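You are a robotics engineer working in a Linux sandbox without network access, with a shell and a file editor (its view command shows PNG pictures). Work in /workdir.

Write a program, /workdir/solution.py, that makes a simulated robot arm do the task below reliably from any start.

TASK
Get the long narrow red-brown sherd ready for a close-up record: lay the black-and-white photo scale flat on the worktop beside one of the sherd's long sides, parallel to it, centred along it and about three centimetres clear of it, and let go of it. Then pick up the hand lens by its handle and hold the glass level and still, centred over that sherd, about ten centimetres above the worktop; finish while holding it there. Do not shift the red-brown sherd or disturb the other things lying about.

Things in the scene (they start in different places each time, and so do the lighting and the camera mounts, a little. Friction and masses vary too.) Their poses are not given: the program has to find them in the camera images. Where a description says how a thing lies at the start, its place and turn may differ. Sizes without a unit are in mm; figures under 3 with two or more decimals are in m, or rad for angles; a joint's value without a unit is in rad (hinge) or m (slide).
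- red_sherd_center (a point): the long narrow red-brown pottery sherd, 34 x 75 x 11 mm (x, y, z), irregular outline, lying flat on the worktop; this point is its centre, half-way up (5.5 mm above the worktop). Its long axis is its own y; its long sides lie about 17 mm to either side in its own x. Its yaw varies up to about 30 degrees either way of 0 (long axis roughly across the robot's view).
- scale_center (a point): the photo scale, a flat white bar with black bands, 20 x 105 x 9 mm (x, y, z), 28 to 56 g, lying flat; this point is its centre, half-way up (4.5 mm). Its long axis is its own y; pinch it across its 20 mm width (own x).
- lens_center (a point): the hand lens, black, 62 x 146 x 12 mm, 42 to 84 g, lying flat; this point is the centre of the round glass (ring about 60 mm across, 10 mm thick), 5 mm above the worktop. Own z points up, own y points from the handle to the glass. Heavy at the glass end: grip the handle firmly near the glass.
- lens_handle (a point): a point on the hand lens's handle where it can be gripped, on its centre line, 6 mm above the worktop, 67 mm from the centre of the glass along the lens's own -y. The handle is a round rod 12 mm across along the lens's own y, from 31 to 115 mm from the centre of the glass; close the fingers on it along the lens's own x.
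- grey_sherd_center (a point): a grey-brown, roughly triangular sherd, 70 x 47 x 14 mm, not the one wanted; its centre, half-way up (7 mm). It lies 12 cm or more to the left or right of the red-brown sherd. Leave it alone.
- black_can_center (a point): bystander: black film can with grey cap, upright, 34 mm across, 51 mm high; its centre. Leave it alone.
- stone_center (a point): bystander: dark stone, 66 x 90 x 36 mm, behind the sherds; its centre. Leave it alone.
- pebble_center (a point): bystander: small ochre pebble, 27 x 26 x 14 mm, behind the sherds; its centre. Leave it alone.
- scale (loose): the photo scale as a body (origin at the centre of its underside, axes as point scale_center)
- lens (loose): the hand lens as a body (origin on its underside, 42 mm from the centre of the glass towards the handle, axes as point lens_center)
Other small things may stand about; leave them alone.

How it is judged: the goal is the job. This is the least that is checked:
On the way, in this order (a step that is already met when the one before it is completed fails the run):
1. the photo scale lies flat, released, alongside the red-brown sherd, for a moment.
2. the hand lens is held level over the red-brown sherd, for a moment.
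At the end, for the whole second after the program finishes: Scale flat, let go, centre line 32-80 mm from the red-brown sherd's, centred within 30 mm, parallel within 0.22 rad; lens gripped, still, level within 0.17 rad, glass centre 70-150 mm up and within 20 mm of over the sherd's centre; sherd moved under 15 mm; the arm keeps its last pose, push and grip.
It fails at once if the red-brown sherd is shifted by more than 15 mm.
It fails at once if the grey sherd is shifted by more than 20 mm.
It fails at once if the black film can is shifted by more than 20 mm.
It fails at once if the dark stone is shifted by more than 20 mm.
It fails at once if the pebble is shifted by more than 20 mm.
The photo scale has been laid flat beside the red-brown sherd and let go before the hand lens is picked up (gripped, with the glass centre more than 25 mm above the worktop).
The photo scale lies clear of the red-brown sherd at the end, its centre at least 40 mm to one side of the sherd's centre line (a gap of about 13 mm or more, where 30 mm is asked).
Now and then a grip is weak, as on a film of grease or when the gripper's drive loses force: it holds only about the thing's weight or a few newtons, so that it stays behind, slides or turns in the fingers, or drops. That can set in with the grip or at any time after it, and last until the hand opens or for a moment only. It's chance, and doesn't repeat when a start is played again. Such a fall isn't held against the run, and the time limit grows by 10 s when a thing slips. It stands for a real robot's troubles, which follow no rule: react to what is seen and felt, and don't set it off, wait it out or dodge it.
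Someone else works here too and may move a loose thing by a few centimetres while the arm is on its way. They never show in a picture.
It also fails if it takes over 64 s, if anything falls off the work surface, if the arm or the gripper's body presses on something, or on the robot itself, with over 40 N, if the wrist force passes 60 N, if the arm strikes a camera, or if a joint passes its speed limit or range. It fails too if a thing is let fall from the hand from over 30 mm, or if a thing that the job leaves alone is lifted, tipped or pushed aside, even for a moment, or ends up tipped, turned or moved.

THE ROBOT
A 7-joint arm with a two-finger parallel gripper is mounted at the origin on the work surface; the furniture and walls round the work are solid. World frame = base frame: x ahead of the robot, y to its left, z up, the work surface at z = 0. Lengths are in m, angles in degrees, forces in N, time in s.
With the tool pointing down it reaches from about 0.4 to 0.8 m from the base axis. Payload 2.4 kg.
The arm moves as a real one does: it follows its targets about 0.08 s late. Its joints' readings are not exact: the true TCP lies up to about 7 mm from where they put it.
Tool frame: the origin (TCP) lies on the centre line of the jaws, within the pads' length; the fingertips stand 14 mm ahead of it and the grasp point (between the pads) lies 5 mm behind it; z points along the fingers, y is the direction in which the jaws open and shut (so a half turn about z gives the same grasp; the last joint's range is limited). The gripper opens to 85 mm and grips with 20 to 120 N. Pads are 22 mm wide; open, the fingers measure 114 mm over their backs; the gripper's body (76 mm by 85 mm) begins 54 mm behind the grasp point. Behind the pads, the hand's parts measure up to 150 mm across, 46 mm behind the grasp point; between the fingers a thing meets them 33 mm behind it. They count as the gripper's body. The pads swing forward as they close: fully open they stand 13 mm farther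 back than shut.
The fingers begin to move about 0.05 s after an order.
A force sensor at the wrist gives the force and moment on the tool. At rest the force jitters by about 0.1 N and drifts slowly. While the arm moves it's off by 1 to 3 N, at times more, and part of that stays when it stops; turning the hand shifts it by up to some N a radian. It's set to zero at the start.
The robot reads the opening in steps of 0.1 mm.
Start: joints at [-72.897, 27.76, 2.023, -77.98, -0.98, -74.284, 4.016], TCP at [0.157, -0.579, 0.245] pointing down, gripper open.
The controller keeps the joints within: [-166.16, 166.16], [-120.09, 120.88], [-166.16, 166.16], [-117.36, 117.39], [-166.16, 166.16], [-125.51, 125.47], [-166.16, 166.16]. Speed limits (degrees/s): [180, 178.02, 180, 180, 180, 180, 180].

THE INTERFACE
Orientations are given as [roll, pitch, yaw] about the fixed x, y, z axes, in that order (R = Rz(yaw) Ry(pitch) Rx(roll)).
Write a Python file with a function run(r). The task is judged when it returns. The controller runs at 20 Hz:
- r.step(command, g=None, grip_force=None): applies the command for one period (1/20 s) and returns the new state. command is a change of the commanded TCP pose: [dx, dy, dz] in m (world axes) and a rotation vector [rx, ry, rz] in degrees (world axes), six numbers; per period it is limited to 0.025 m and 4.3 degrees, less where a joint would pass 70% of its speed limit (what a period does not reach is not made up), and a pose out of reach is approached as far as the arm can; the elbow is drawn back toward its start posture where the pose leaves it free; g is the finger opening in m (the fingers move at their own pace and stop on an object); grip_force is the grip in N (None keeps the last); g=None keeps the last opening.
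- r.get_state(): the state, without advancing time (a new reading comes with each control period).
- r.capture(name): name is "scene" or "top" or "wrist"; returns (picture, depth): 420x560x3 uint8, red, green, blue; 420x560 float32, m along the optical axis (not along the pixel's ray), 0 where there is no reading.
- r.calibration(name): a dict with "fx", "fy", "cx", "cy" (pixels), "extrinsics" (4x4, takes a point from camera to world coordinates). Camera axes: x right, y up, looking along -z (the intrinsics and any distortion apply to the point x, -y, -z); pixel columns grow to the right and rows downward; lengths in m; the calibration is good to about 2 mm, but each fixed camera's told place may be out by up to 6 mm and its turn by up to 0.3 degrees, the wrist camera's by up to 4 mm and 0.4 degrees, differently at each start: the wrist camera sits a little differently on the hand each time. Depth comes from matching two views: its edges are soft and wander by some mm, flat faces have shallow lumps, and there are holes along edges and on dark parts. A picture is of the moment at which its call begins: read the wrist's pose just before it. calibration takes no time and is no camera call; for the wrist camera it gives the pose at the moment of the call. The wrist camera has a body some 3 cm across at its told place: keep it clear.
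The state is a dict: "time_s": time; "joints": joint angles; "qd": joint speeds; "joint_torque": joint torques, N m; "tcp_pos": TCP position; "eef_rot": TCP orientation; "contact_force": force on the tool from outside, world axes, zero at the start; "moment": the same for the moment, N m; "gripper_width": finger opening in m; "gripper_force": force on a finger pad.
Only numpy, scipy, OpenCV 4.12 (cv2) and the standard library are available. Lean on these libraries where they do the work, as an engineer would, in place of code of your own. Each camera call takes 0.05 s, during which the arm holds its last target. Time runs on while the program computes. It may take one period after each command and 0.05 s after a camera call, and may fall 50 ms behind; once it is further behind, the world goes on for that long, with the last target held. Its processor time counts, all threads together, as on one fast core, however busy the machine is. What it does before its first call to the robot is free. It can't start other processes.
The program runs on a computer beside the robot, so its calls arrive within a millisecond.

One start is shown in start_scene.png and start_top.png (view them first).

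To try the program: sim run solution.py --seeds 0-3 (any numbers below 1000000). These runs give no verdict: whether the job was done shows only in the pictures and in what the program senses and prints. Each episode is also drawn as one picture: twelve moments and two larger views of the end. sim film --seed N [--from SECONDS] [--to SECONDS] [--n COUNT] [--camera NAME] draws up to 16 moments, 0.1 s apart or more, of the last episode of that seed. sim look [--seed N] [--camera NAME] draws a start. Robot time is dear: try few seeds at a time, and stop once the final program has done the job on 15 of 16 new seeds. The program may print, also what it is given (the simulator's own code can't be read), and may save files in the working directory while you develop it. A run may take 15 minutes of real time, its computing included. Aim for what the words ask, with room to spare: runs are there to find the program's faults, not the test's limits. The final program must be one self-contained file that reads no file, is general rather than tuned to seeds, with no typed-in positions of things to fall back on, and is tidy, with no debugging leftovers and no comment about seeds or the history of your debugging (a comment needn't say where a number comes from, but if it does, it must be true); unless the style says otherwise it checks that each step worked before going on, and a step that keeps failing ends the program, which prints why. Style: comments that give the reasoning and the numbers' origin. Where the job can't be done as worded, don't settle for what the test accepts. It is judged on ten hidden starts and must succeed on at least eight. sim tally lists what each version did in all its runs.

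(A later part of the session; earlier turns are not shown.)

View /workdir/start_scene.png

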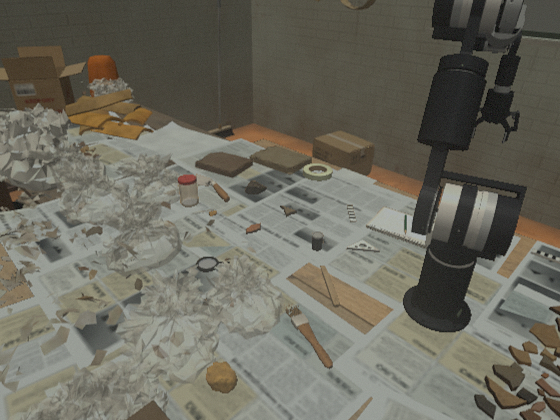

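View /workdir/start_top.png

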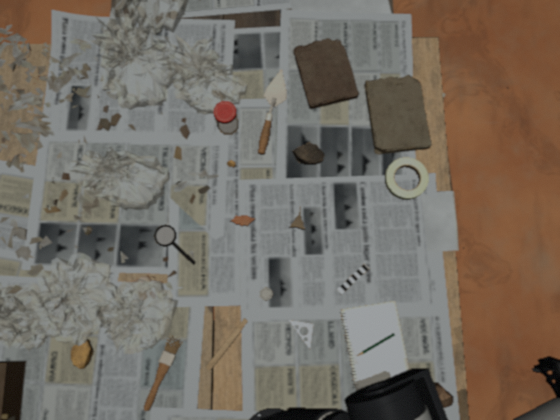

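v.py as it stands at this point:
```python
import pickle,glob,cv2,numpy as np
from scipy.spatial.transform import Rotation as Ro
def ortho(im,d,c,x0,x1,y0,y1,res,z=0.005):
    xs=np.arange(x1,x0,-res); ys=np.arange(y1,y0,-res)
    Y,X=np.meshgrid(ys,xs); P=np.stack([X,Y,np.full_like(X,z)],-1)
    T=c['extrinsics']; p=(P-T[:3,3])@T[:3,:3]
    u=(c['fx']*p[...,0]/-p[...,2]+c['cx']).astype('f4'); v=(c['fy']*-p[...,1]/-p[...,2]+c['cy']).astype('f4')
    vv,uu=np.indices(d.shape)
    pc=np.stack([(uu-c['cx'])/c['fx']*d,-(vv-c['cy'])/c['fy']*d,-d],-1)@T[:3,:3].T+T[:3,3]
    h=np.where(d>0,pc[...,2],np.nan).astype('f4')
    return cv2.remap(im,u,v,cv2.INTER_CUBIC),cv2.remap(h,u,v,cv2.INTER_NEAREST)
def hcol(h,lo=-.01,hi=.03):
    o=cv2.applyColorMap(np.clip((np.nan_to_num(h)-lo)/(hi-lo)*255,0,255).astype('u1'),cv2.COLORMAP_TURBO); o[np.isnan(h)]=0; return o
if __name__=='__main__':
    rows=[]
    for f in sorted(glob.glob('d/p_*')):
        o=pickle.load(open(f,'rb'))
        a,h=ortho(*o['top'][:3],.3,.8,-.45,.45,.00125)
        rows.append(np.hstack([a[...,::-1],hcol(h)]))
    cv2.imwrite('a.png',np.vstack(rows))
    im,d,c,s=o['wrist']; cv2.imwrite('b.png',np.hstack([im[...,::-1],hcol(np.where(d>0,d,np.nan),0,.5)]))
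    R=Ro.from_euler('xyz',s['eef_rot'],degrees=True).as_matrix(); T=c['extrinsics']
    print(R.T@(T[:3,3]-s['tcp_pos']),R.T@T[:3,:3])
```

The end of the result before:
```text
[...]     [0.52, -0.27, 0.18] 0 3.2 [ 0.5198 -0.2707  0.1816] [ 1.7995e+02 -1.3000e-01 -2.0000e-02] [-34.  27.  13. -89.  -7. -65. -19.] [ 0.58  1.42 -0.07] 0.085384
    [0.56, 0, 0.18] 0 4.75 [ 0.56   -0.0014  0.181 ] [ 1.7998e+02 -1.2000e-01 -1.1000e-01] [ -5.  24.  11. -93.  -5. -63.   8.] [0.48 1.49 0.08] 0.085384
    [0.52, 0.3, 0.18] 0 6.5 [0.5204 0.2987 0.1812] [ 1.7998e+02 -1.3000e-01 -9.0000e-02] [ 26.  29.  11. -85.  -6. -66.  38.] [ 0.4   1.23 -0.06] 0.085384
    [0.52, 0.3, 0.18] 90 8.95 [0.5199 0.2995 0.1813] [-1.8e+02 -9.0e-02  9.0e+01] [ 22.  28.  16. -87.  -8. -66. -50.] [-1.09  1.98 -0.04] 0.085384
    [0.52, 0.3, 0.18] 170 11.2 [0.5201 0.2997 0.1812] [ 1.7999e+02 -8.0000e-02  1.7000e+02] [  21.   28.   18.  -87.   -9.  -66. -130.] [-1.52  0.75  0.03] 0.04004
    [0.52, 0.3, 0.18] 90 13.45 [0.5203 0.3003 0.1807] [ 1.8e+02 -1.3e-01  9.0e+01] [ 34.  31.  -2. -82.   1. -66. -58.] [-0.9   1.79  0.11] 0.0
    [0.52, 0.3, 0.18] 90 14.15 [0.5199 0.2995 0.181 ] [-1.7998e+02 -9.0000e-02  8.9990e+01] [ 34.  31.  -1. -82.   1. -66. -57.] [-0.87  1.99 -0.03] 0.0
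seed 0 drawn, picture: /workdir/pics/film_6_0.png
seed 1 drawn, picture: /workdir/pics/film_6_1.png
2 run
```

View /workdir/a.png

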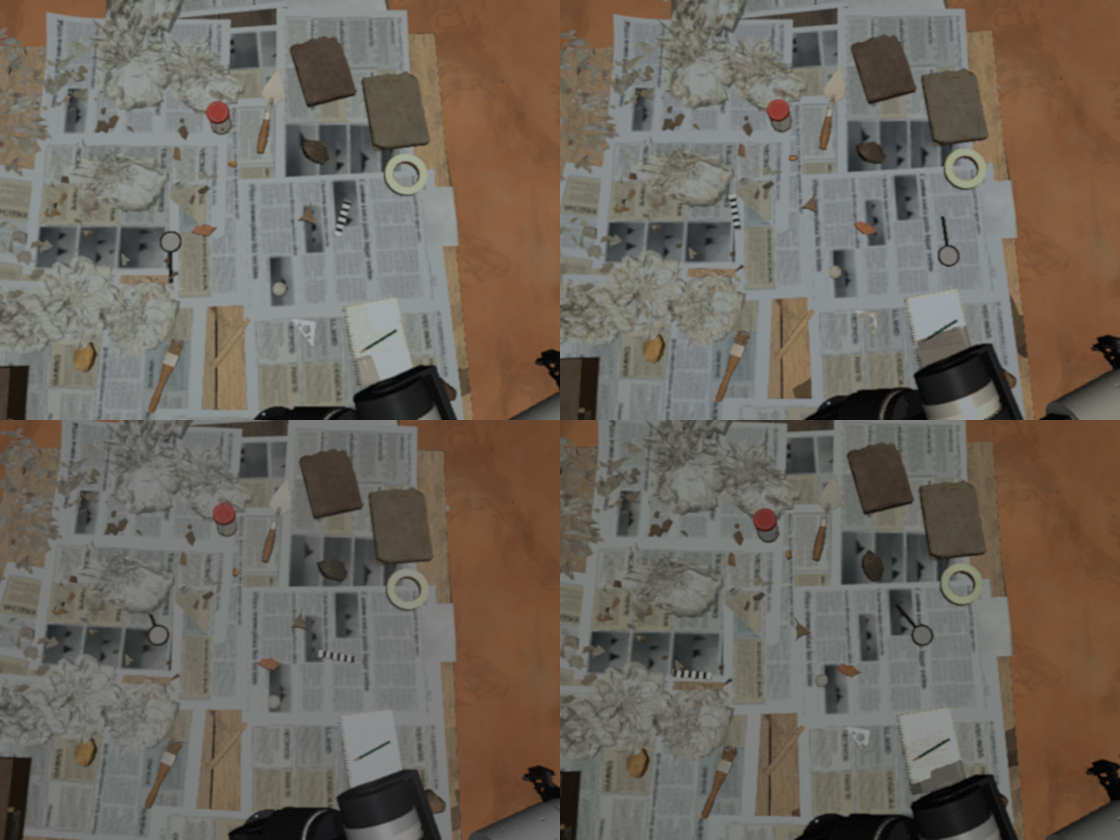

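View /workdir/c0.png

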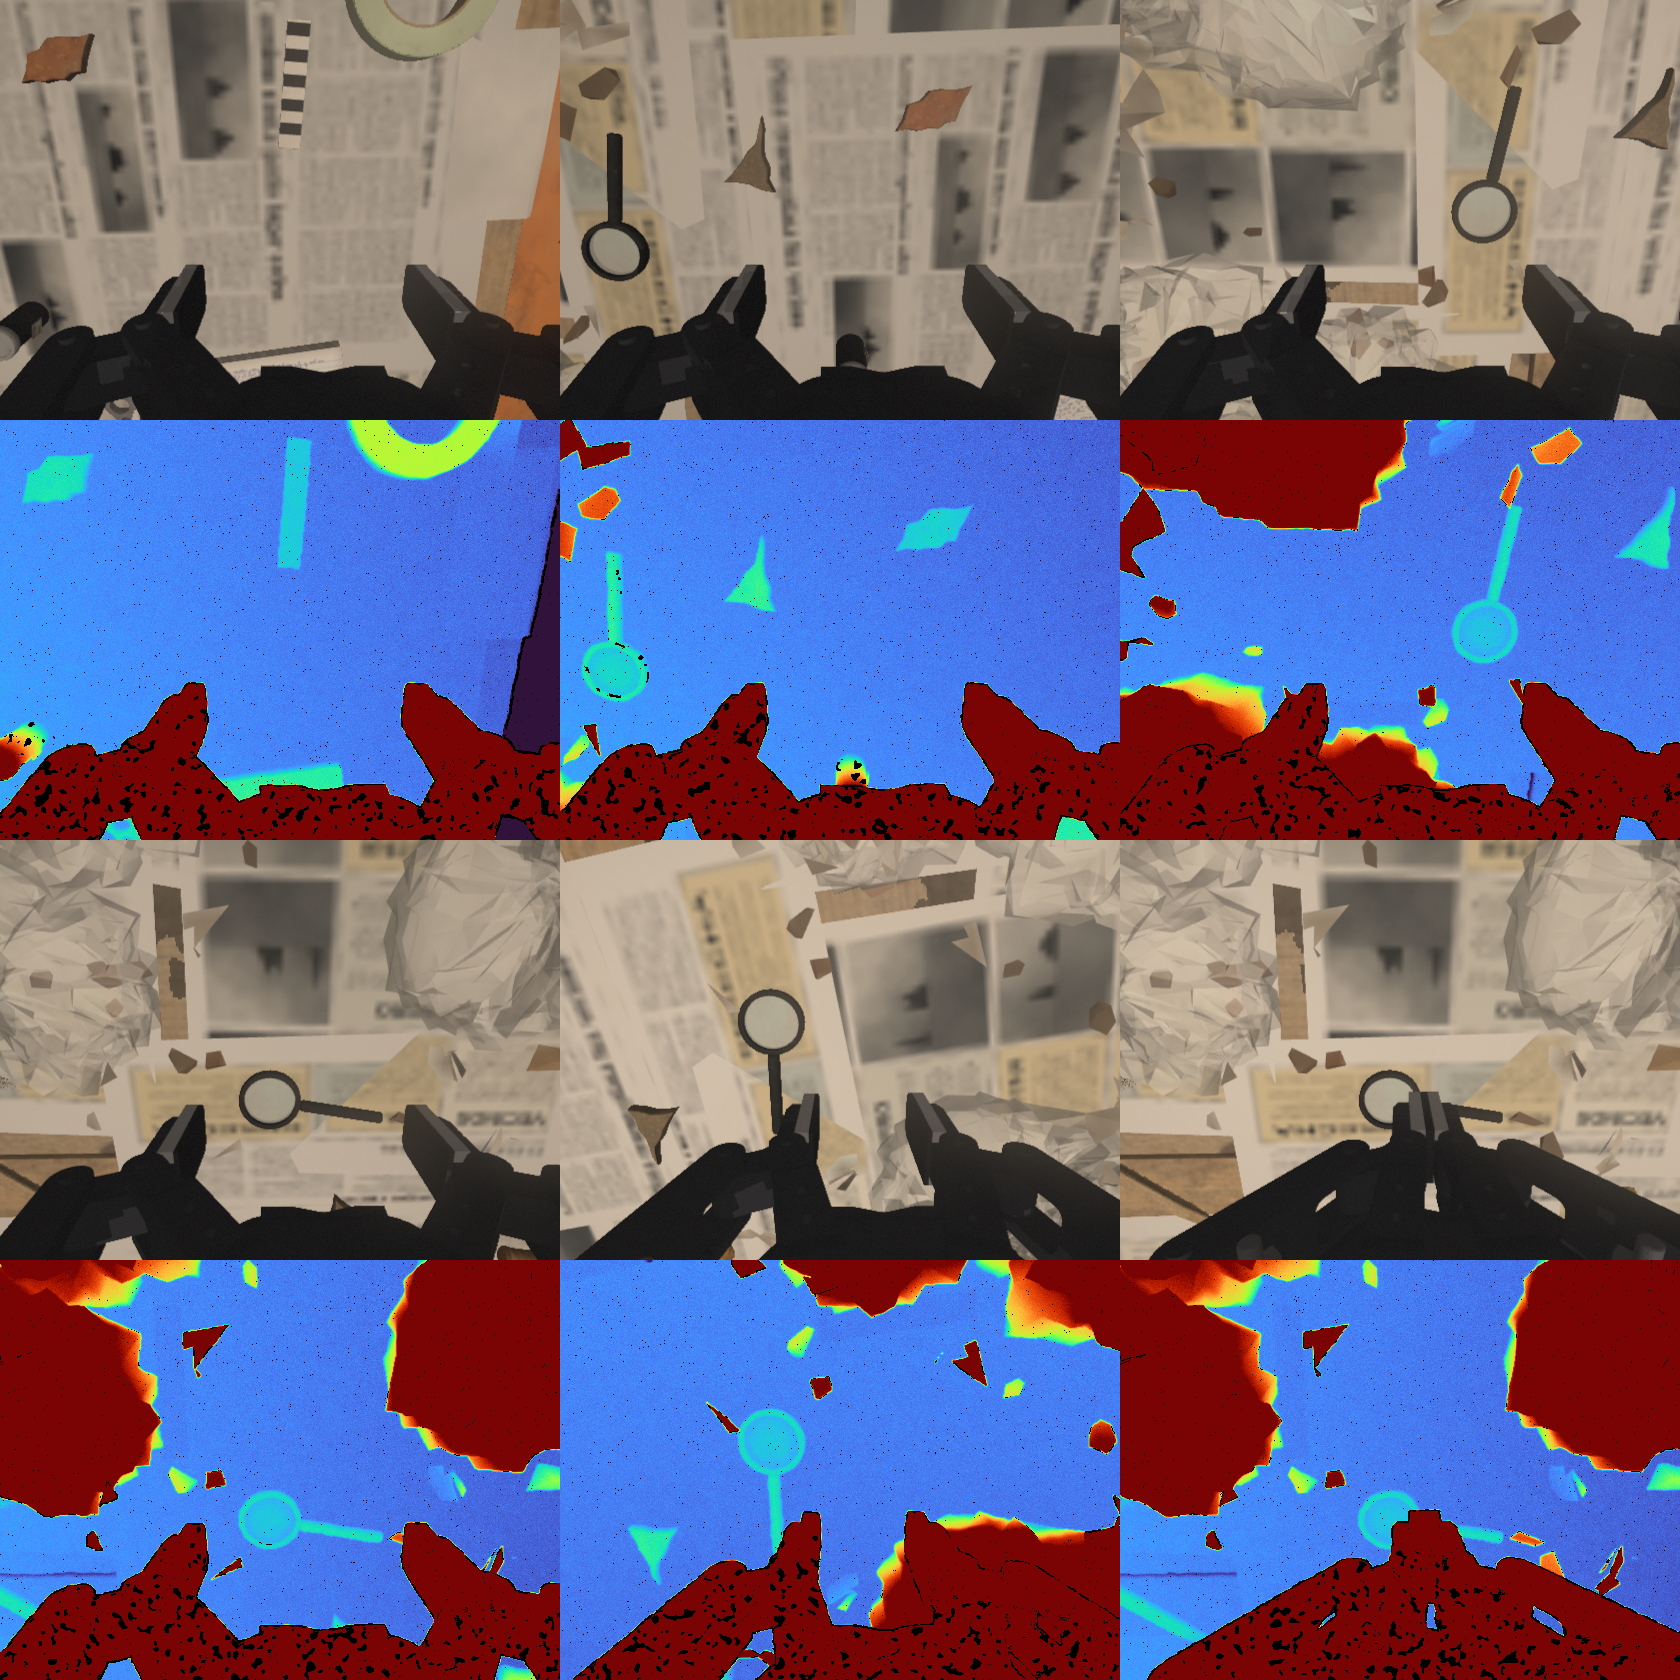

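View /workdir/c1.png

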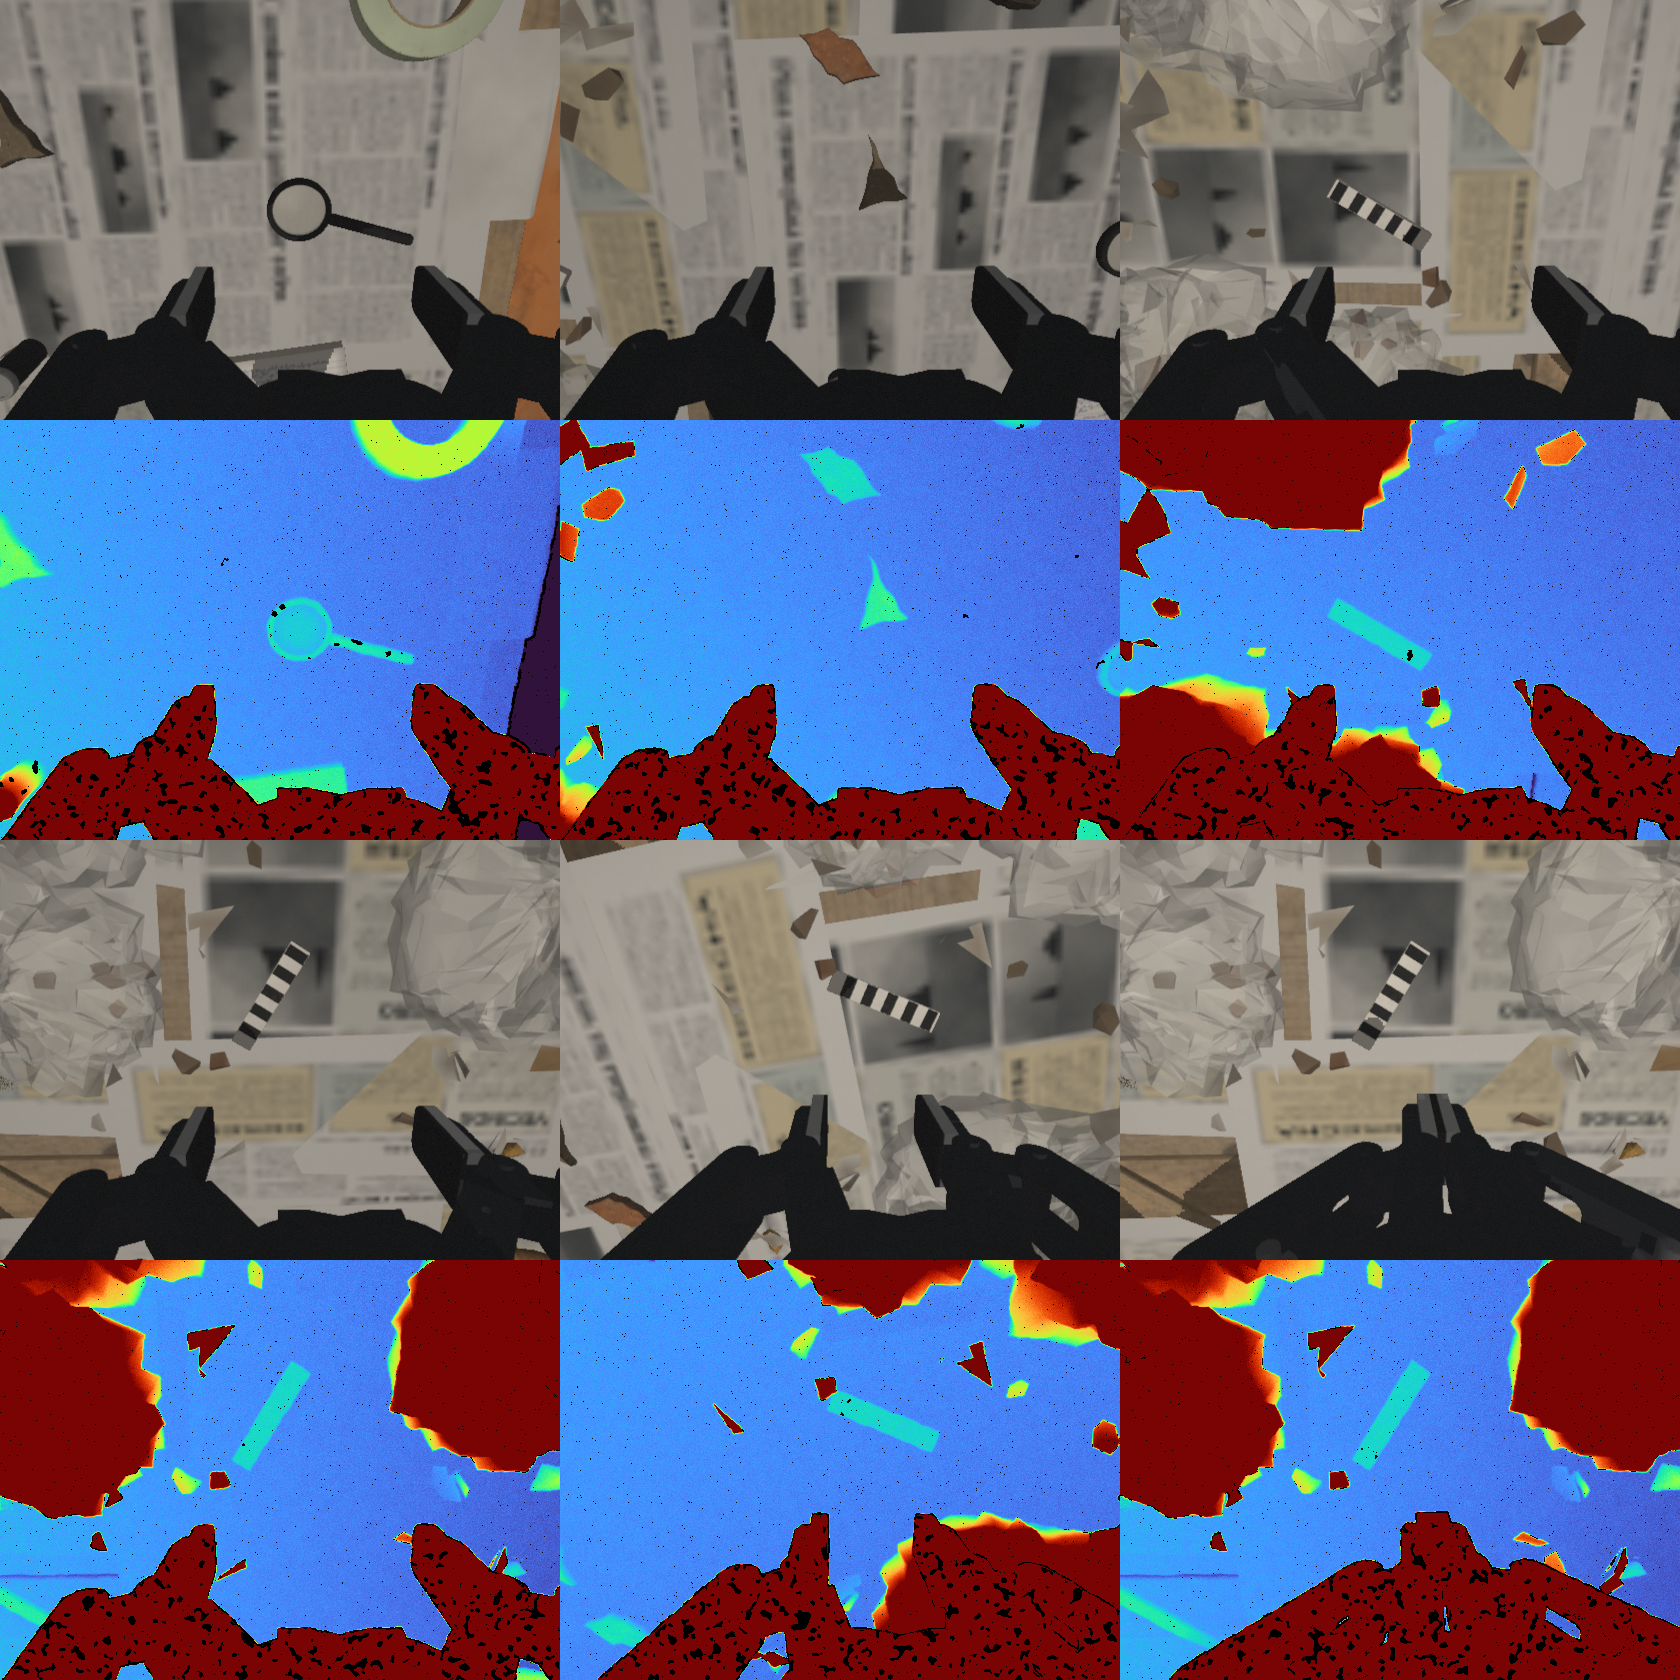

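```bash
cd /workdir; cat > v3.py <<'E'
from v import *
def cloud(d,c):
    T=c['extrinsics'];vv,uu=np.indices(d.shape)
    return np.stack([(uu-c['cx'])/c['fx']*d,-(vv-c['cy'])/c['fy']*d,-d],-1)@T[:3,:3].T+T[:3,3]
rows=[];sh=[]
for j,f in enumerate(sorted(glob.glob('d/q_*'))):
    o=pickle.load(open(f,'rb')); row=[]
    for k in ['w3','w4','w5']:
        im,d,c,s=o[k]; R=Ro.from_euler('xyz',s['eef_rot'],degrees=True).as_matrix()
        p=((cloud(d,c)-s['tcp_pos'])@R)[(d>0)&(d<.2)]*1000
        a=np.zeros((360,560,3),'u1')
        col=hcol(p[:,0:1],-15,20)[:,0]
        u=(p[:,1]*4+280).astype(int);v=(p[:,2]*4+240).astype(int);m=(u>=0)&(u<560)&(v>=0)&(v<360)
        a[v[m],u[m]]=col[m]; a[240]=90;a[:,280]=90;a[240+56]=150
        row.append(a)
        for sg in (-1,1):
            q=p[(p[:,2]>-12)&(sg*p[:,1]>0)]
            print(k,sg,len(q),np.percentile(q,[2,50,98],axis=0).round(1).T.tolist())
    rows.append(np.hstack(row))
    im,d,c,s=o['w1']; P=cloud(d,c); red=(im[...,0]>1.5*im[...,1])&(d>0)&(abs(P[...,2]-.01)<.01); cx,cy=np.median(P[red][:,:2],0)
    a,h=ortho(im,d,c,cx-.06,cx+.0599,cy-.06,cy+.0599,.0003,z=.012); sh.append(a[...,::-1])
    m=(a[...,0]>1.35*a[...,1].astype(float)); q=np.argwhere(m)*-.3
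    w,V=np.linalg.eigh(np.cov(q.T)); print('pca',np.degrees(np.arctan(-V[0,1]/V[1,1])),q.mean(0))
    for t in range(-45,46,3):
        e=np.array([[np.cos(np.radians(t)),np.sin(np.radians(t))],[-np.sin(np.radians(t)),np.cos(np.radians(t))]]); z=(q-q.mean(0))@e.T
        if np.ptp(z[:,0])<42: print(t,np.ptp(z,axis=0).round(1),((z.max(0)+z.min(0))/2).round(1))
    a,h=ortho(*o['top'][:3],.2,.9999,-.6,.5999,.002)
cv2.imwrite('a.png',np.vstack(rows)); cv2.imwrite('b.png',np.vstack([np.hstack(sh+[sh[0]*0]),np.hstack([a[...,::-1],hcol(h,0,.2)])]))
E
python3 v3.py
cat > probe0.py <<'E'
import pickle
def run(r):
    out={}
    for n in ['top','scene']:
        s=r.get_state(); c=r.calibration(n); im,d=r.capture(n); out[n]=(im,d,c,s)
    k=int(out['top'][0].sum())%100000; print(k)
    pickle.dump(out,open('d/p_%d.pkl'%k,'wb'))
E
sim run probe0.py --seeds 4-19 | grep -v -e peaks -e printed | paste - -
```

View /workdir/a.png

View /workdir/b.png

```text
w3 -1 1267 [[-20.2, 21.1, 76.1], [-179.4, -157.1, -44.9], [-11.6, 60.3, 76.4]]
w3 1 10882 [[-7.4, 94.6, 129.7], [40.1, 115.0, 143.3], [-9.4, 77.5, 94.0]]
w4 -1 1468 [[-31.8, 9.4, 126.6], [-72.9, -29.0, -18.7], [-11.5, 10.2, 85.6]]
w4 1 1366 [[-103.3, 3.2, 9.7], [17.2, 19.3, 103.1], [-11.6, -1.1, 34.7]]
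w5 -1 1545 [[-7.0, 9.3, 74.6], [-178.8, -13.9, -0.5], [-11.2, 5.1, 76.0]]
w5 1 10600 [[5.2, 95.6, 129.8], [4.1, 115.5, 143.4], [-4.8, 77.8, 94.1]]
pca 25.14935993361077 [-57.07419821 -64.94237215]
-6 [40.3 54.4] [0.8 0.5]
-3 [37.5 56.4] [0.8 0.5]
0 [35.1 58.2] [0.5 0.4]
3 [32.9 59.9] [0.2 0.4]
6 [31.5 61.4] [0.3 0.4]
9 [31.2 62.8] [0.2 0.3]
12 [31.2 64. ] [0.1 0.3]
15 [31.2 65. ] [0.  0.2]
18 [31.1 65.8] [-0.1  0.2]
21 [31.1 66.5] [-0.1  0.1]
24 [30.9 67. ] [-0.2  0.1]
27 [31.1 67.2] [-0.4  0. ]
30 [31.5 67.4] [-0.8 -0. ]
33 [32.2 67.3] [-1.  -0.1]
36 [33.5 67. ] [-0.9 -0.1]
39 [34.8 66.6] [-0.8 -0.2]
42 [35.9 65.9] [-0.6 -0.2]
45 [36.9 65.1] [-0.5 -0.3]
w3 -1 1882 [[-26.2, 32.7, 87.5], [-178.4, -167.4, -41.0], [-11.3, 59.6, 78.7]]
w3 1 10195 [[-8.4, 95.6, 129.9], [44.0, 118.1, 145.8], [-9.5, 78.0, 94.5]]
w4 -1 1469 [[-32.3, 9.2, 131.1], [-66.5, -26.4, -13.5], [-11.4, 34.1, 97.8]]
w4 1 1313 [[-84.2, 1.6, 9.2], [21.0, 23.6, 121.9], [-11.6, -1.4, 35.5]]
w5 -1 1970 [[-20.0, 29.7, 87.7], [-178.5, -165.8, -0.8], [-10.7, 58.5, 77.2]]
w5 1 10002 [[4.9, 96.2, 130.0], [3.8, 118.4, 146.0], [-7.3, 78.1, 94.4]]
pca -30.224371299492876 [-65.39130281 -63.1303943 ]
-45 [31.8 66.4] [-0.1 -0. ]
-42 [31.8 67.5] [-0.2 -0.1]
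-39 [31.8 68.5] [-0.3 -0.1]
-36 [31.8 69.3] [-0.3 -0.1]
-33 [31.7 69.8] [-0.4 -0.2]
-30 [31.6 70.2] [-0.5 -0.2]
-27 [32.1 70.4] [-0.9 -0.2]
-24 [32.7 70.4] [-1.3 -0.2]
-21 [34.1 70.2] [-1.2 -0.3]
-18 [35.5 69.9] [-1.1 -0.3]
-15 [36.7 69.3] [-1.  -0.3]
-12 [37.9 68.5] [-0.8 -0.4]
-9 [38.9 67.6] [-0.7 -0.4]
-6 [39.9 66.4] [-0.6 -0.4]
-3 [40.7 65.1] [-0.4 -0.4]
0 [41.4 63.6] [-0.3 -0.5]
seed 4: ran (1.4 s)	    88232
seed 5: ran (1.4 s)	    24370
seed 6: ran (1.4 s)	    13911
seed 7: ran (1.4 s)	    24516
seed 8: ran (1.4 s)	    36052
seed 9: ran (1.4 s)	    48831
seed 10: ran (1.4 s)	    18036
seed 11: ran (1.4 s)	    87743
seed 12: ran (1.4 s)	    39993
seed 13: ran (1.4 s)	    11321
seed 14: ran (1.4 s)	    63688
seed 15: ran (1.4 s)	    48831
seed 16: ran (1.4 s)	    15488
seed 17: ran (1.4 s)	    47178
seed 18: ran (1.4 s)	    72229
seed 19: ran (1.4 s)	    20226
16 run
```

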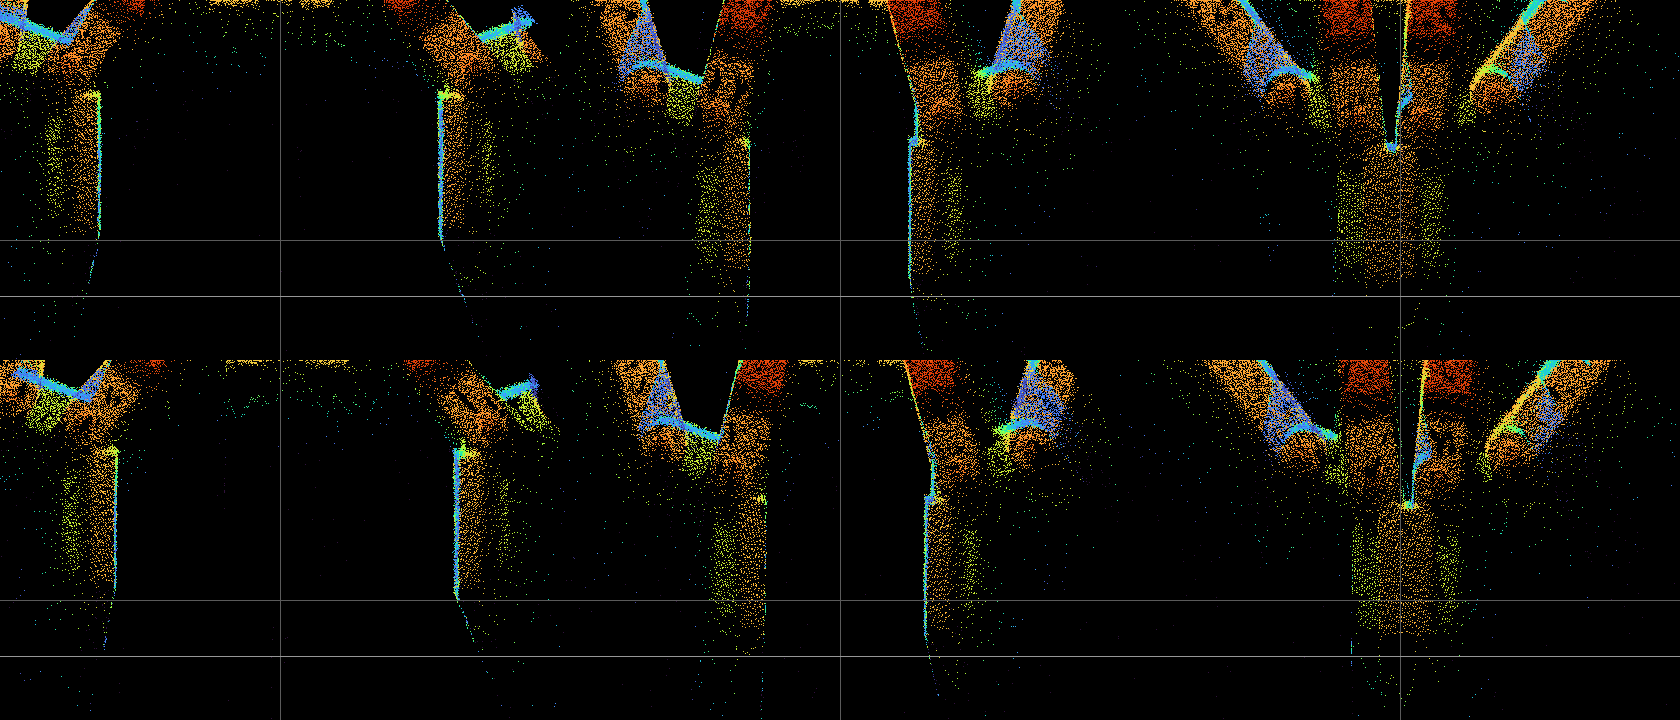

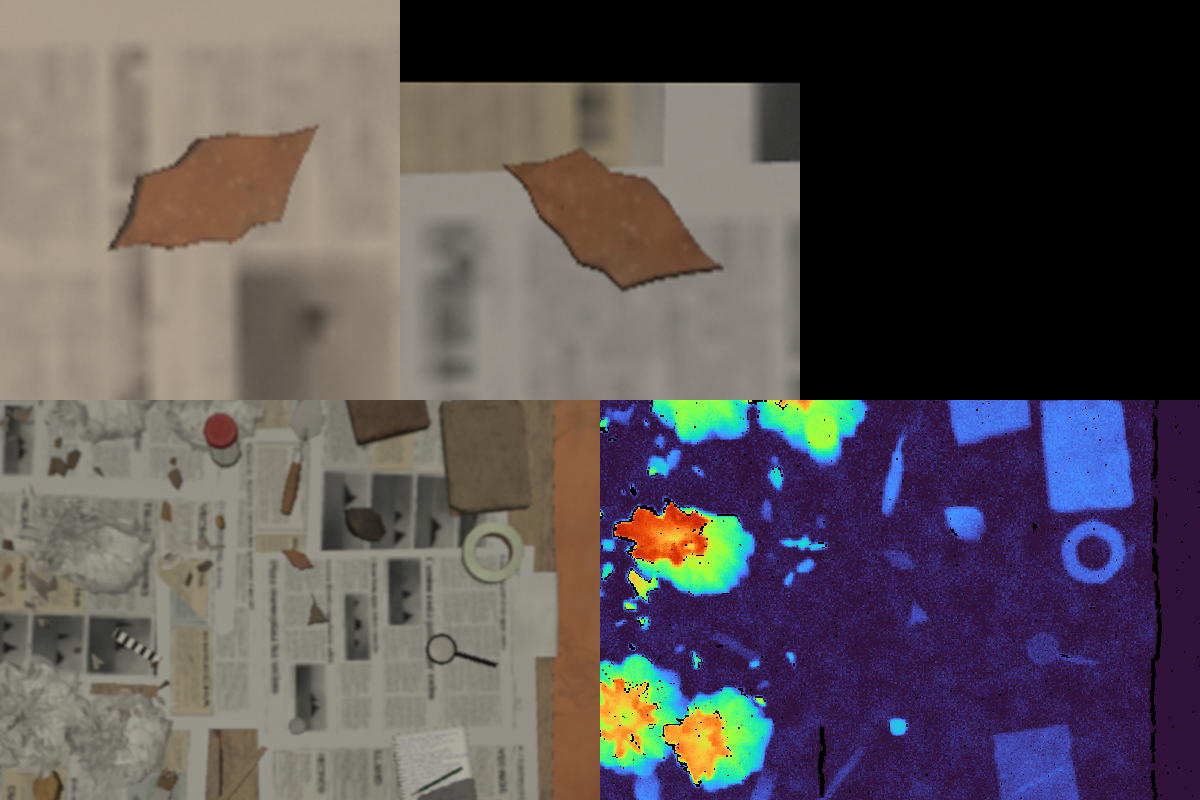

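```bash
cd /workdir; cat > v4.py <<'E'
from v import *
T=[];A=[]
for f in sorted(glob.glob('d/p_*')):
    o=pickle.load(open(f,'rb'))
    a,h=ortho(*o['top'][:3],.3,.7999,-.45,.4999,.002,z=.011)
    m=((a[...,0]>1.4*a[...,1].astype(float))&(h<.025)).astype('u1'); m[:25]=0
    n,l,st,ce=cv2.connectedComponentsWithStats(m); i=1+np.argmax(st[1:,4]); q=-np.argwhere(l==i)*2.
    w,V=np.linalg.eigh(np.cov(q.T)); an=np.degrees(np.arctan(-V[0,1]/V[1,1])); A.append(round(an))
    a=cv2.convertScaleAbs(a[...,::-1],alpha=150/np.median(a)); cv2.putText(a,f[4:-4]+' %d'%an,(5,20),0,.6,(0,0,255),2); T.append(a)
print(sorted(A))
while len(T)%4: T.append(T[0]*0)
cv2.imwrite('a.png',np.vstack([np.hstack(T[i:i+4]) for i in range(0,len(T),4)]))
E
python3 v4.py
```

View /workdir/a.png

```text
[-90, -57, -50, -44, -28, -25, -25, -22, -19, -15, -12, -10, 3, 4, 6, 9, 19, 25, 36]
/workdir/v4.py:8: RuntimeWarning: divide by zero encountered in scalar divide
  w,V=np.linalg.eigh(np.cov(q.T)); an=np.degrees(np.arctan(-V[0,1]/V[1,1])); A.append(round(an))
```

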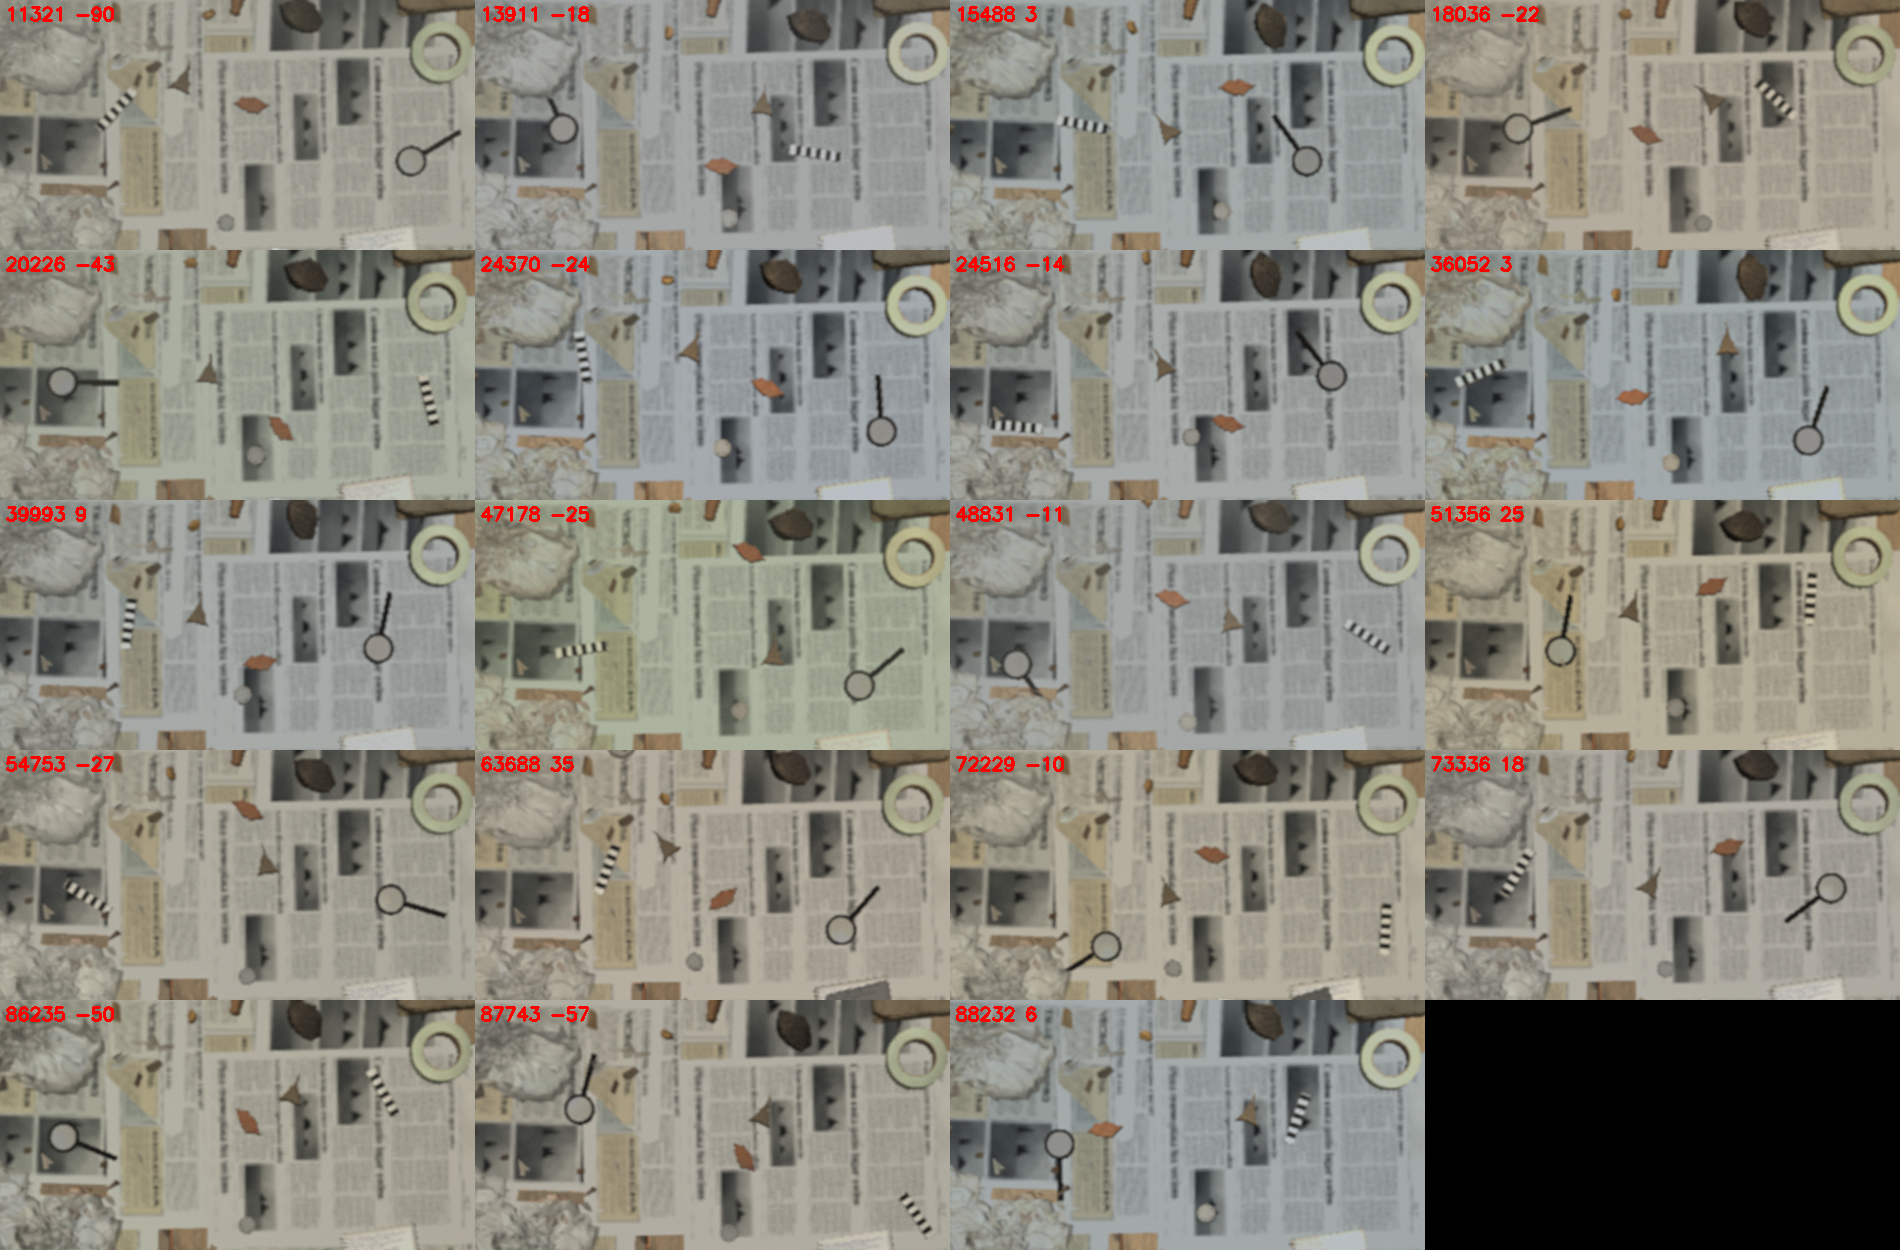

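```bash
cd /workdir; python3 - <<'E'
s=open('probe.py').read()
i=s.index("    for n in ['top','scene']")
s=s[:i]+'''    go([.45,-.3,.18],-30,.04); go([.555,-.27,.07],0); cap('a','wrist')
    go([.57,-.07,.05],0); cap('b','wrist'); go([.63,-.13,.05],90); cap('c','wrist')
    go([.47,-.2,.03],0); cap('d','wrist')
    f0=r.get_state()['contact_force']; n=0
    for i in range(40):
        s=r.step([0,0,-.001,0,0,0]); n+=1; f=s['contact_force']-f0
        if i>8: print(n,s['tcp_pos'][2].round(4),f.round(1))
        if f[2]>4: break
    for i in range(5):
        s=r.step(np.zeros(6)); print(s['tcp_pos'][2].round(4),(s['contact_force']-f0).round(1))
    cap('e','wrist'); P[0][2]-=n*.001
    go([.47,-.2,.1],0); go([.47,-.2,.1],120); go([.47,-.2,.1],145); go([.47,-.2,.1],160); go([.47,-.2,.1],175)
    pickle.dump(out,open('d/r.pkl','wb'))
'''
open('probe2.py','w').write(s)
E
sim run probe2.py --seeds 0
cat > v5.py <<'E'
from v import *
o=pickle.load(open('d/r.pkl','rb'))
def cloud(d,c):
    T=c['extrinsics'];vv,uu=np.indices(d.shape)
    return np.stack([(uu-c['cx'])/c['fx']*d,-(vv-c['cy'])/c['fy']*d,-d],-1)@T[:3,:3].T+T[:3,3]
A=[];B=[]
for k,(cx,cy) in zip('abc',[(.6,-.275),(.63,-.07),(.63,-.07)]):
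    im,d,c,s=o[k]; P=cloud(d,c); g=np.median(P[:200,:,2][d[:200]>0]); print(k,g)
    a,h=ortho(im,d,c,cx-.07,cx+.0699,cy-.07,cy+.0699,.00025,z=g+(.009 if k=='a' else .011)); A.append(a[...,::-1]);B.append(hcol(h-g,-.002,.016))
    if k!='a':
      for nm,m in (('col',a[...,0]>1.35*a[...,1].astype(float)),('h',(h-g>.0055)&(h-g<.02))):
        n,l,st,ce=cv2.connectedComponentsWithStats(m.astype('u1')); q=np.argwhere(l==1+np.argmax(st[1:,4]))*-.25
        w,V=np.linalg.eigh(np.cov(q.T)); print(nm,'pca',np.degrees(np.arctan(-V[0,1]/V[1,1])),q.mean(0))
        for t in range(9,43,3):
            e=np.array([[np.cos(np.radians(t)),np.sin(np.radians(t))],[-np.sin(np.radians(t)),np.cos(np.radians(t))]]); z=(q-q.mean(0))@e.T
            print(t,np.ptp(z,axis=0).round(1),end=' ')
        print()
for k in 'de':
    im,d,c,s=o[k]; P=cloud(d,c); print(k,np.median(P[150:250,250:350,2]),s['tcp_pos'])
cv2.imwrite('a.png',np.vstack([np.hstack(A),np.hstack(B)]))
E
python3 v5.py
```

View /workdir/a.png

```text
seed 0: ran (18.2 s)
  peaks (forces smoothed over 0.04 s; joint_speed as a share of its limit): {'wrist_N': 29.44, 'joint_speed': 0.73}
  printed:
    [0.45, -0.3, 0.18] -30 2.1 [ 0.4497 -0.3009  0.1811] [ 1.7997e+02 -1.2000e-01 -3.0040e+01] [-38.  22.  10. -96.  -4. -62.   4.] [-1.22 -0.12 -0.15] 0.04004
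    [0.555, -0.27, 0.07] 0 3.15 [ 0.555  -0.2709  0.0719] [ 1.7993e+02 -1.7000e-01 -3.0000e-02] [-32.  38.  13. -88. -10. -55. -15.] [-1.62 -0.81 -0.42] 0.04004
    [0.57, -0.07, 0.05] 0 4.4 [ 0.5696 -0.0717  0.0509] [ 1.7999e+02 -9.0000e-02 -1.4000e-01] [-10.  36.   8. -96.  -7. -49.   2.] [-1.89 -0.72 -0.07] 0.04004
    [0.63, -0.13, 0.05] 90 6.85 [ 0.6297 -0.1303  0.051 ] [-1.7993e+02 -1.0000e-01  9.0000e+01] [-21.  42.  18. -85. -15. -56. -88.] [-1.04 -2.83  0.04] 0.04004
    [0.47, -0.2, 0.03] 0 9.3 [ 0.4702 -0.2003  0.031 ] [-1.8e+02 -1.2e-01 -2.0e-02] [ -12.   35.   -9. -103.    8.  -42.  -26.] [-1.73 -0.9   0.03] 0.04004
    10 0.0224 [-0.   0.1  0.3]
    11 0.0214 [-0.3  0.2 -0. ]
    12 0.0204 [-0.2  0.2  0.1]
    13 0.0193 [-0.1  0.2 -0.1]
    14 0.0183 [-0.2  0.3 -0.1]
    15 0.0173 [0.  0.1 0.1]
    16 0.0163 [-0.   0.4 -0.1]
    17 0.0153 [-0.2  0.2 -0. ]
    18 0.0143 [-0.5  0.2  0.2]
    19 0.0133 [-0.  -0.1  0.2]
    20 0.0123 [-0.1 -0.2 -0. ]
    21 0.0113 [-1.   1.7 11.1]
    0.0112 [-2.9  3.5 26.1]
    0.0111 [-3.9  4.3 29.5]
    0.0111 [-4.8  4.6 29.3]
    0.0111 [-5.2  4.4 27.6]
    0.0111 [-5.7  4.5 27.5]
    [0.47, -0.2, 0.1] 0 11.45 [ 0.4697 -0.2001  0.0993] [-1.7997e+02  4.0000e-02  2.0000e-02] [ -13.   29.   -8. -101.    5.  -51.  -23.] [-1.8  -0.8  -0.07] 0.04004
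    [0.47, -0.2, 0.1] 120 14.55 [ 0.4698 -0.2003  0.101 ] [-1.7998e+02 -1.2000e-01  1.2002e+02] [ -27.   25.   10. -105.   -5.  -50. -135.] [-0.22 -3.13  0.08] 0.04004
    [0.47, -0.2, 0.1] 145 15.5 [ 0.4702 -0.2003  0.1009] [ 1.7999e+02 -1.1000e-01  1.4499e+02] [ -29.   25.   12. -106.   -7.  -50. -158.] [ 0.53 -3.04  0.05] 0.04004
    [0.47, -0.2, 0.1] 160 16.2 [ 0.4694 -0.2013  0.101 ] [-1.7994e+02 -1.0000e-01  1.5988e+02] [ -43.   23.   30. -110.  -15.  -51. -166.] [ 0.92 -2.72 -0.07] 0.04004
    [0.47, -0.2, 0.1] 175 16.9 [ 0.4697 -0.2005  0.1002] [-179.99   -0.25  173.27] [ -65.   25.   58. -115.  -27.  -54. -166.] [ 1.33 -2.26  0.21] 0.04004
seed 0 drawn, picture: /workdir/pics/film_23_0.png
1 run
a 0.00034491941816941485
b -0.0002786793917480823
col pca -65.64209151321663 [-31.69555124  -7.34277393]
9 [30.6 23.7] 12 [30.8 23.7] 15 [31.6 23.6] 18 [32.4 23.5] 21 [33.1 23.3] 24 [33.7 23.1] 27 [34.2 22.8] 30 [34.6 22.4] 33 [34.9 21.9] 36 [35.1 21.5] 39 [35.2 21.4] 42 [35.3 22.2] 
h pca -71.89600321786425 [-123.82128881  -26.87538047]
9 [53.9 35.3] 12 [54.8 35.2] 15 [55.4 35. ] 18 [56.  34.7] 21 [56.4 34.3] 24 [56.6 33.8] 27 [56.7 33.2] 30 [56.6 32.6] 33 [56.5 31.8] 36 [56.5 32.7] 39 [56.4 34.5] 42 [56.1 36.2] 
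c 0.0006512837974272101
col pca -60.27390984478646 [-33.06302521 -16.78666921]
9 [15.6 11.4] 12 [16.  11.4] 15 [16.4 11.3] 18 [16.8 11.2] 21 [17.1 11.1] 24 [17.4 11. ] 27 [17.6 10.8] 30 [17.7 10.6] 33 [17.9 10.4] 36 [17.9 10.1] 39 [18. 10.] 42 [17.9 10.6] 
h pca -70.70914960406854 [-123.52824547  -28.8889037 ]
9 [58.2 37.8] 12 [59.5 37.4] 15 [60.5 36.9] 18 [61.5 36.4] 21 [62.2 35.7] 24 [62.8 34.9] 27 [63.2 34.1] 30 [63.5 33.1] 33 [63.5 33.1] 36 [63.4 35.2] 39 [63.1 37.2] 42 [62.7 39.2] 
d -0.00026931879398368885 [ 0.47017292 -0.20025463  0.0310045 ]
e -0.0003232297099663717 [ 0.47014029 -0.20040589  0.01114937]
```

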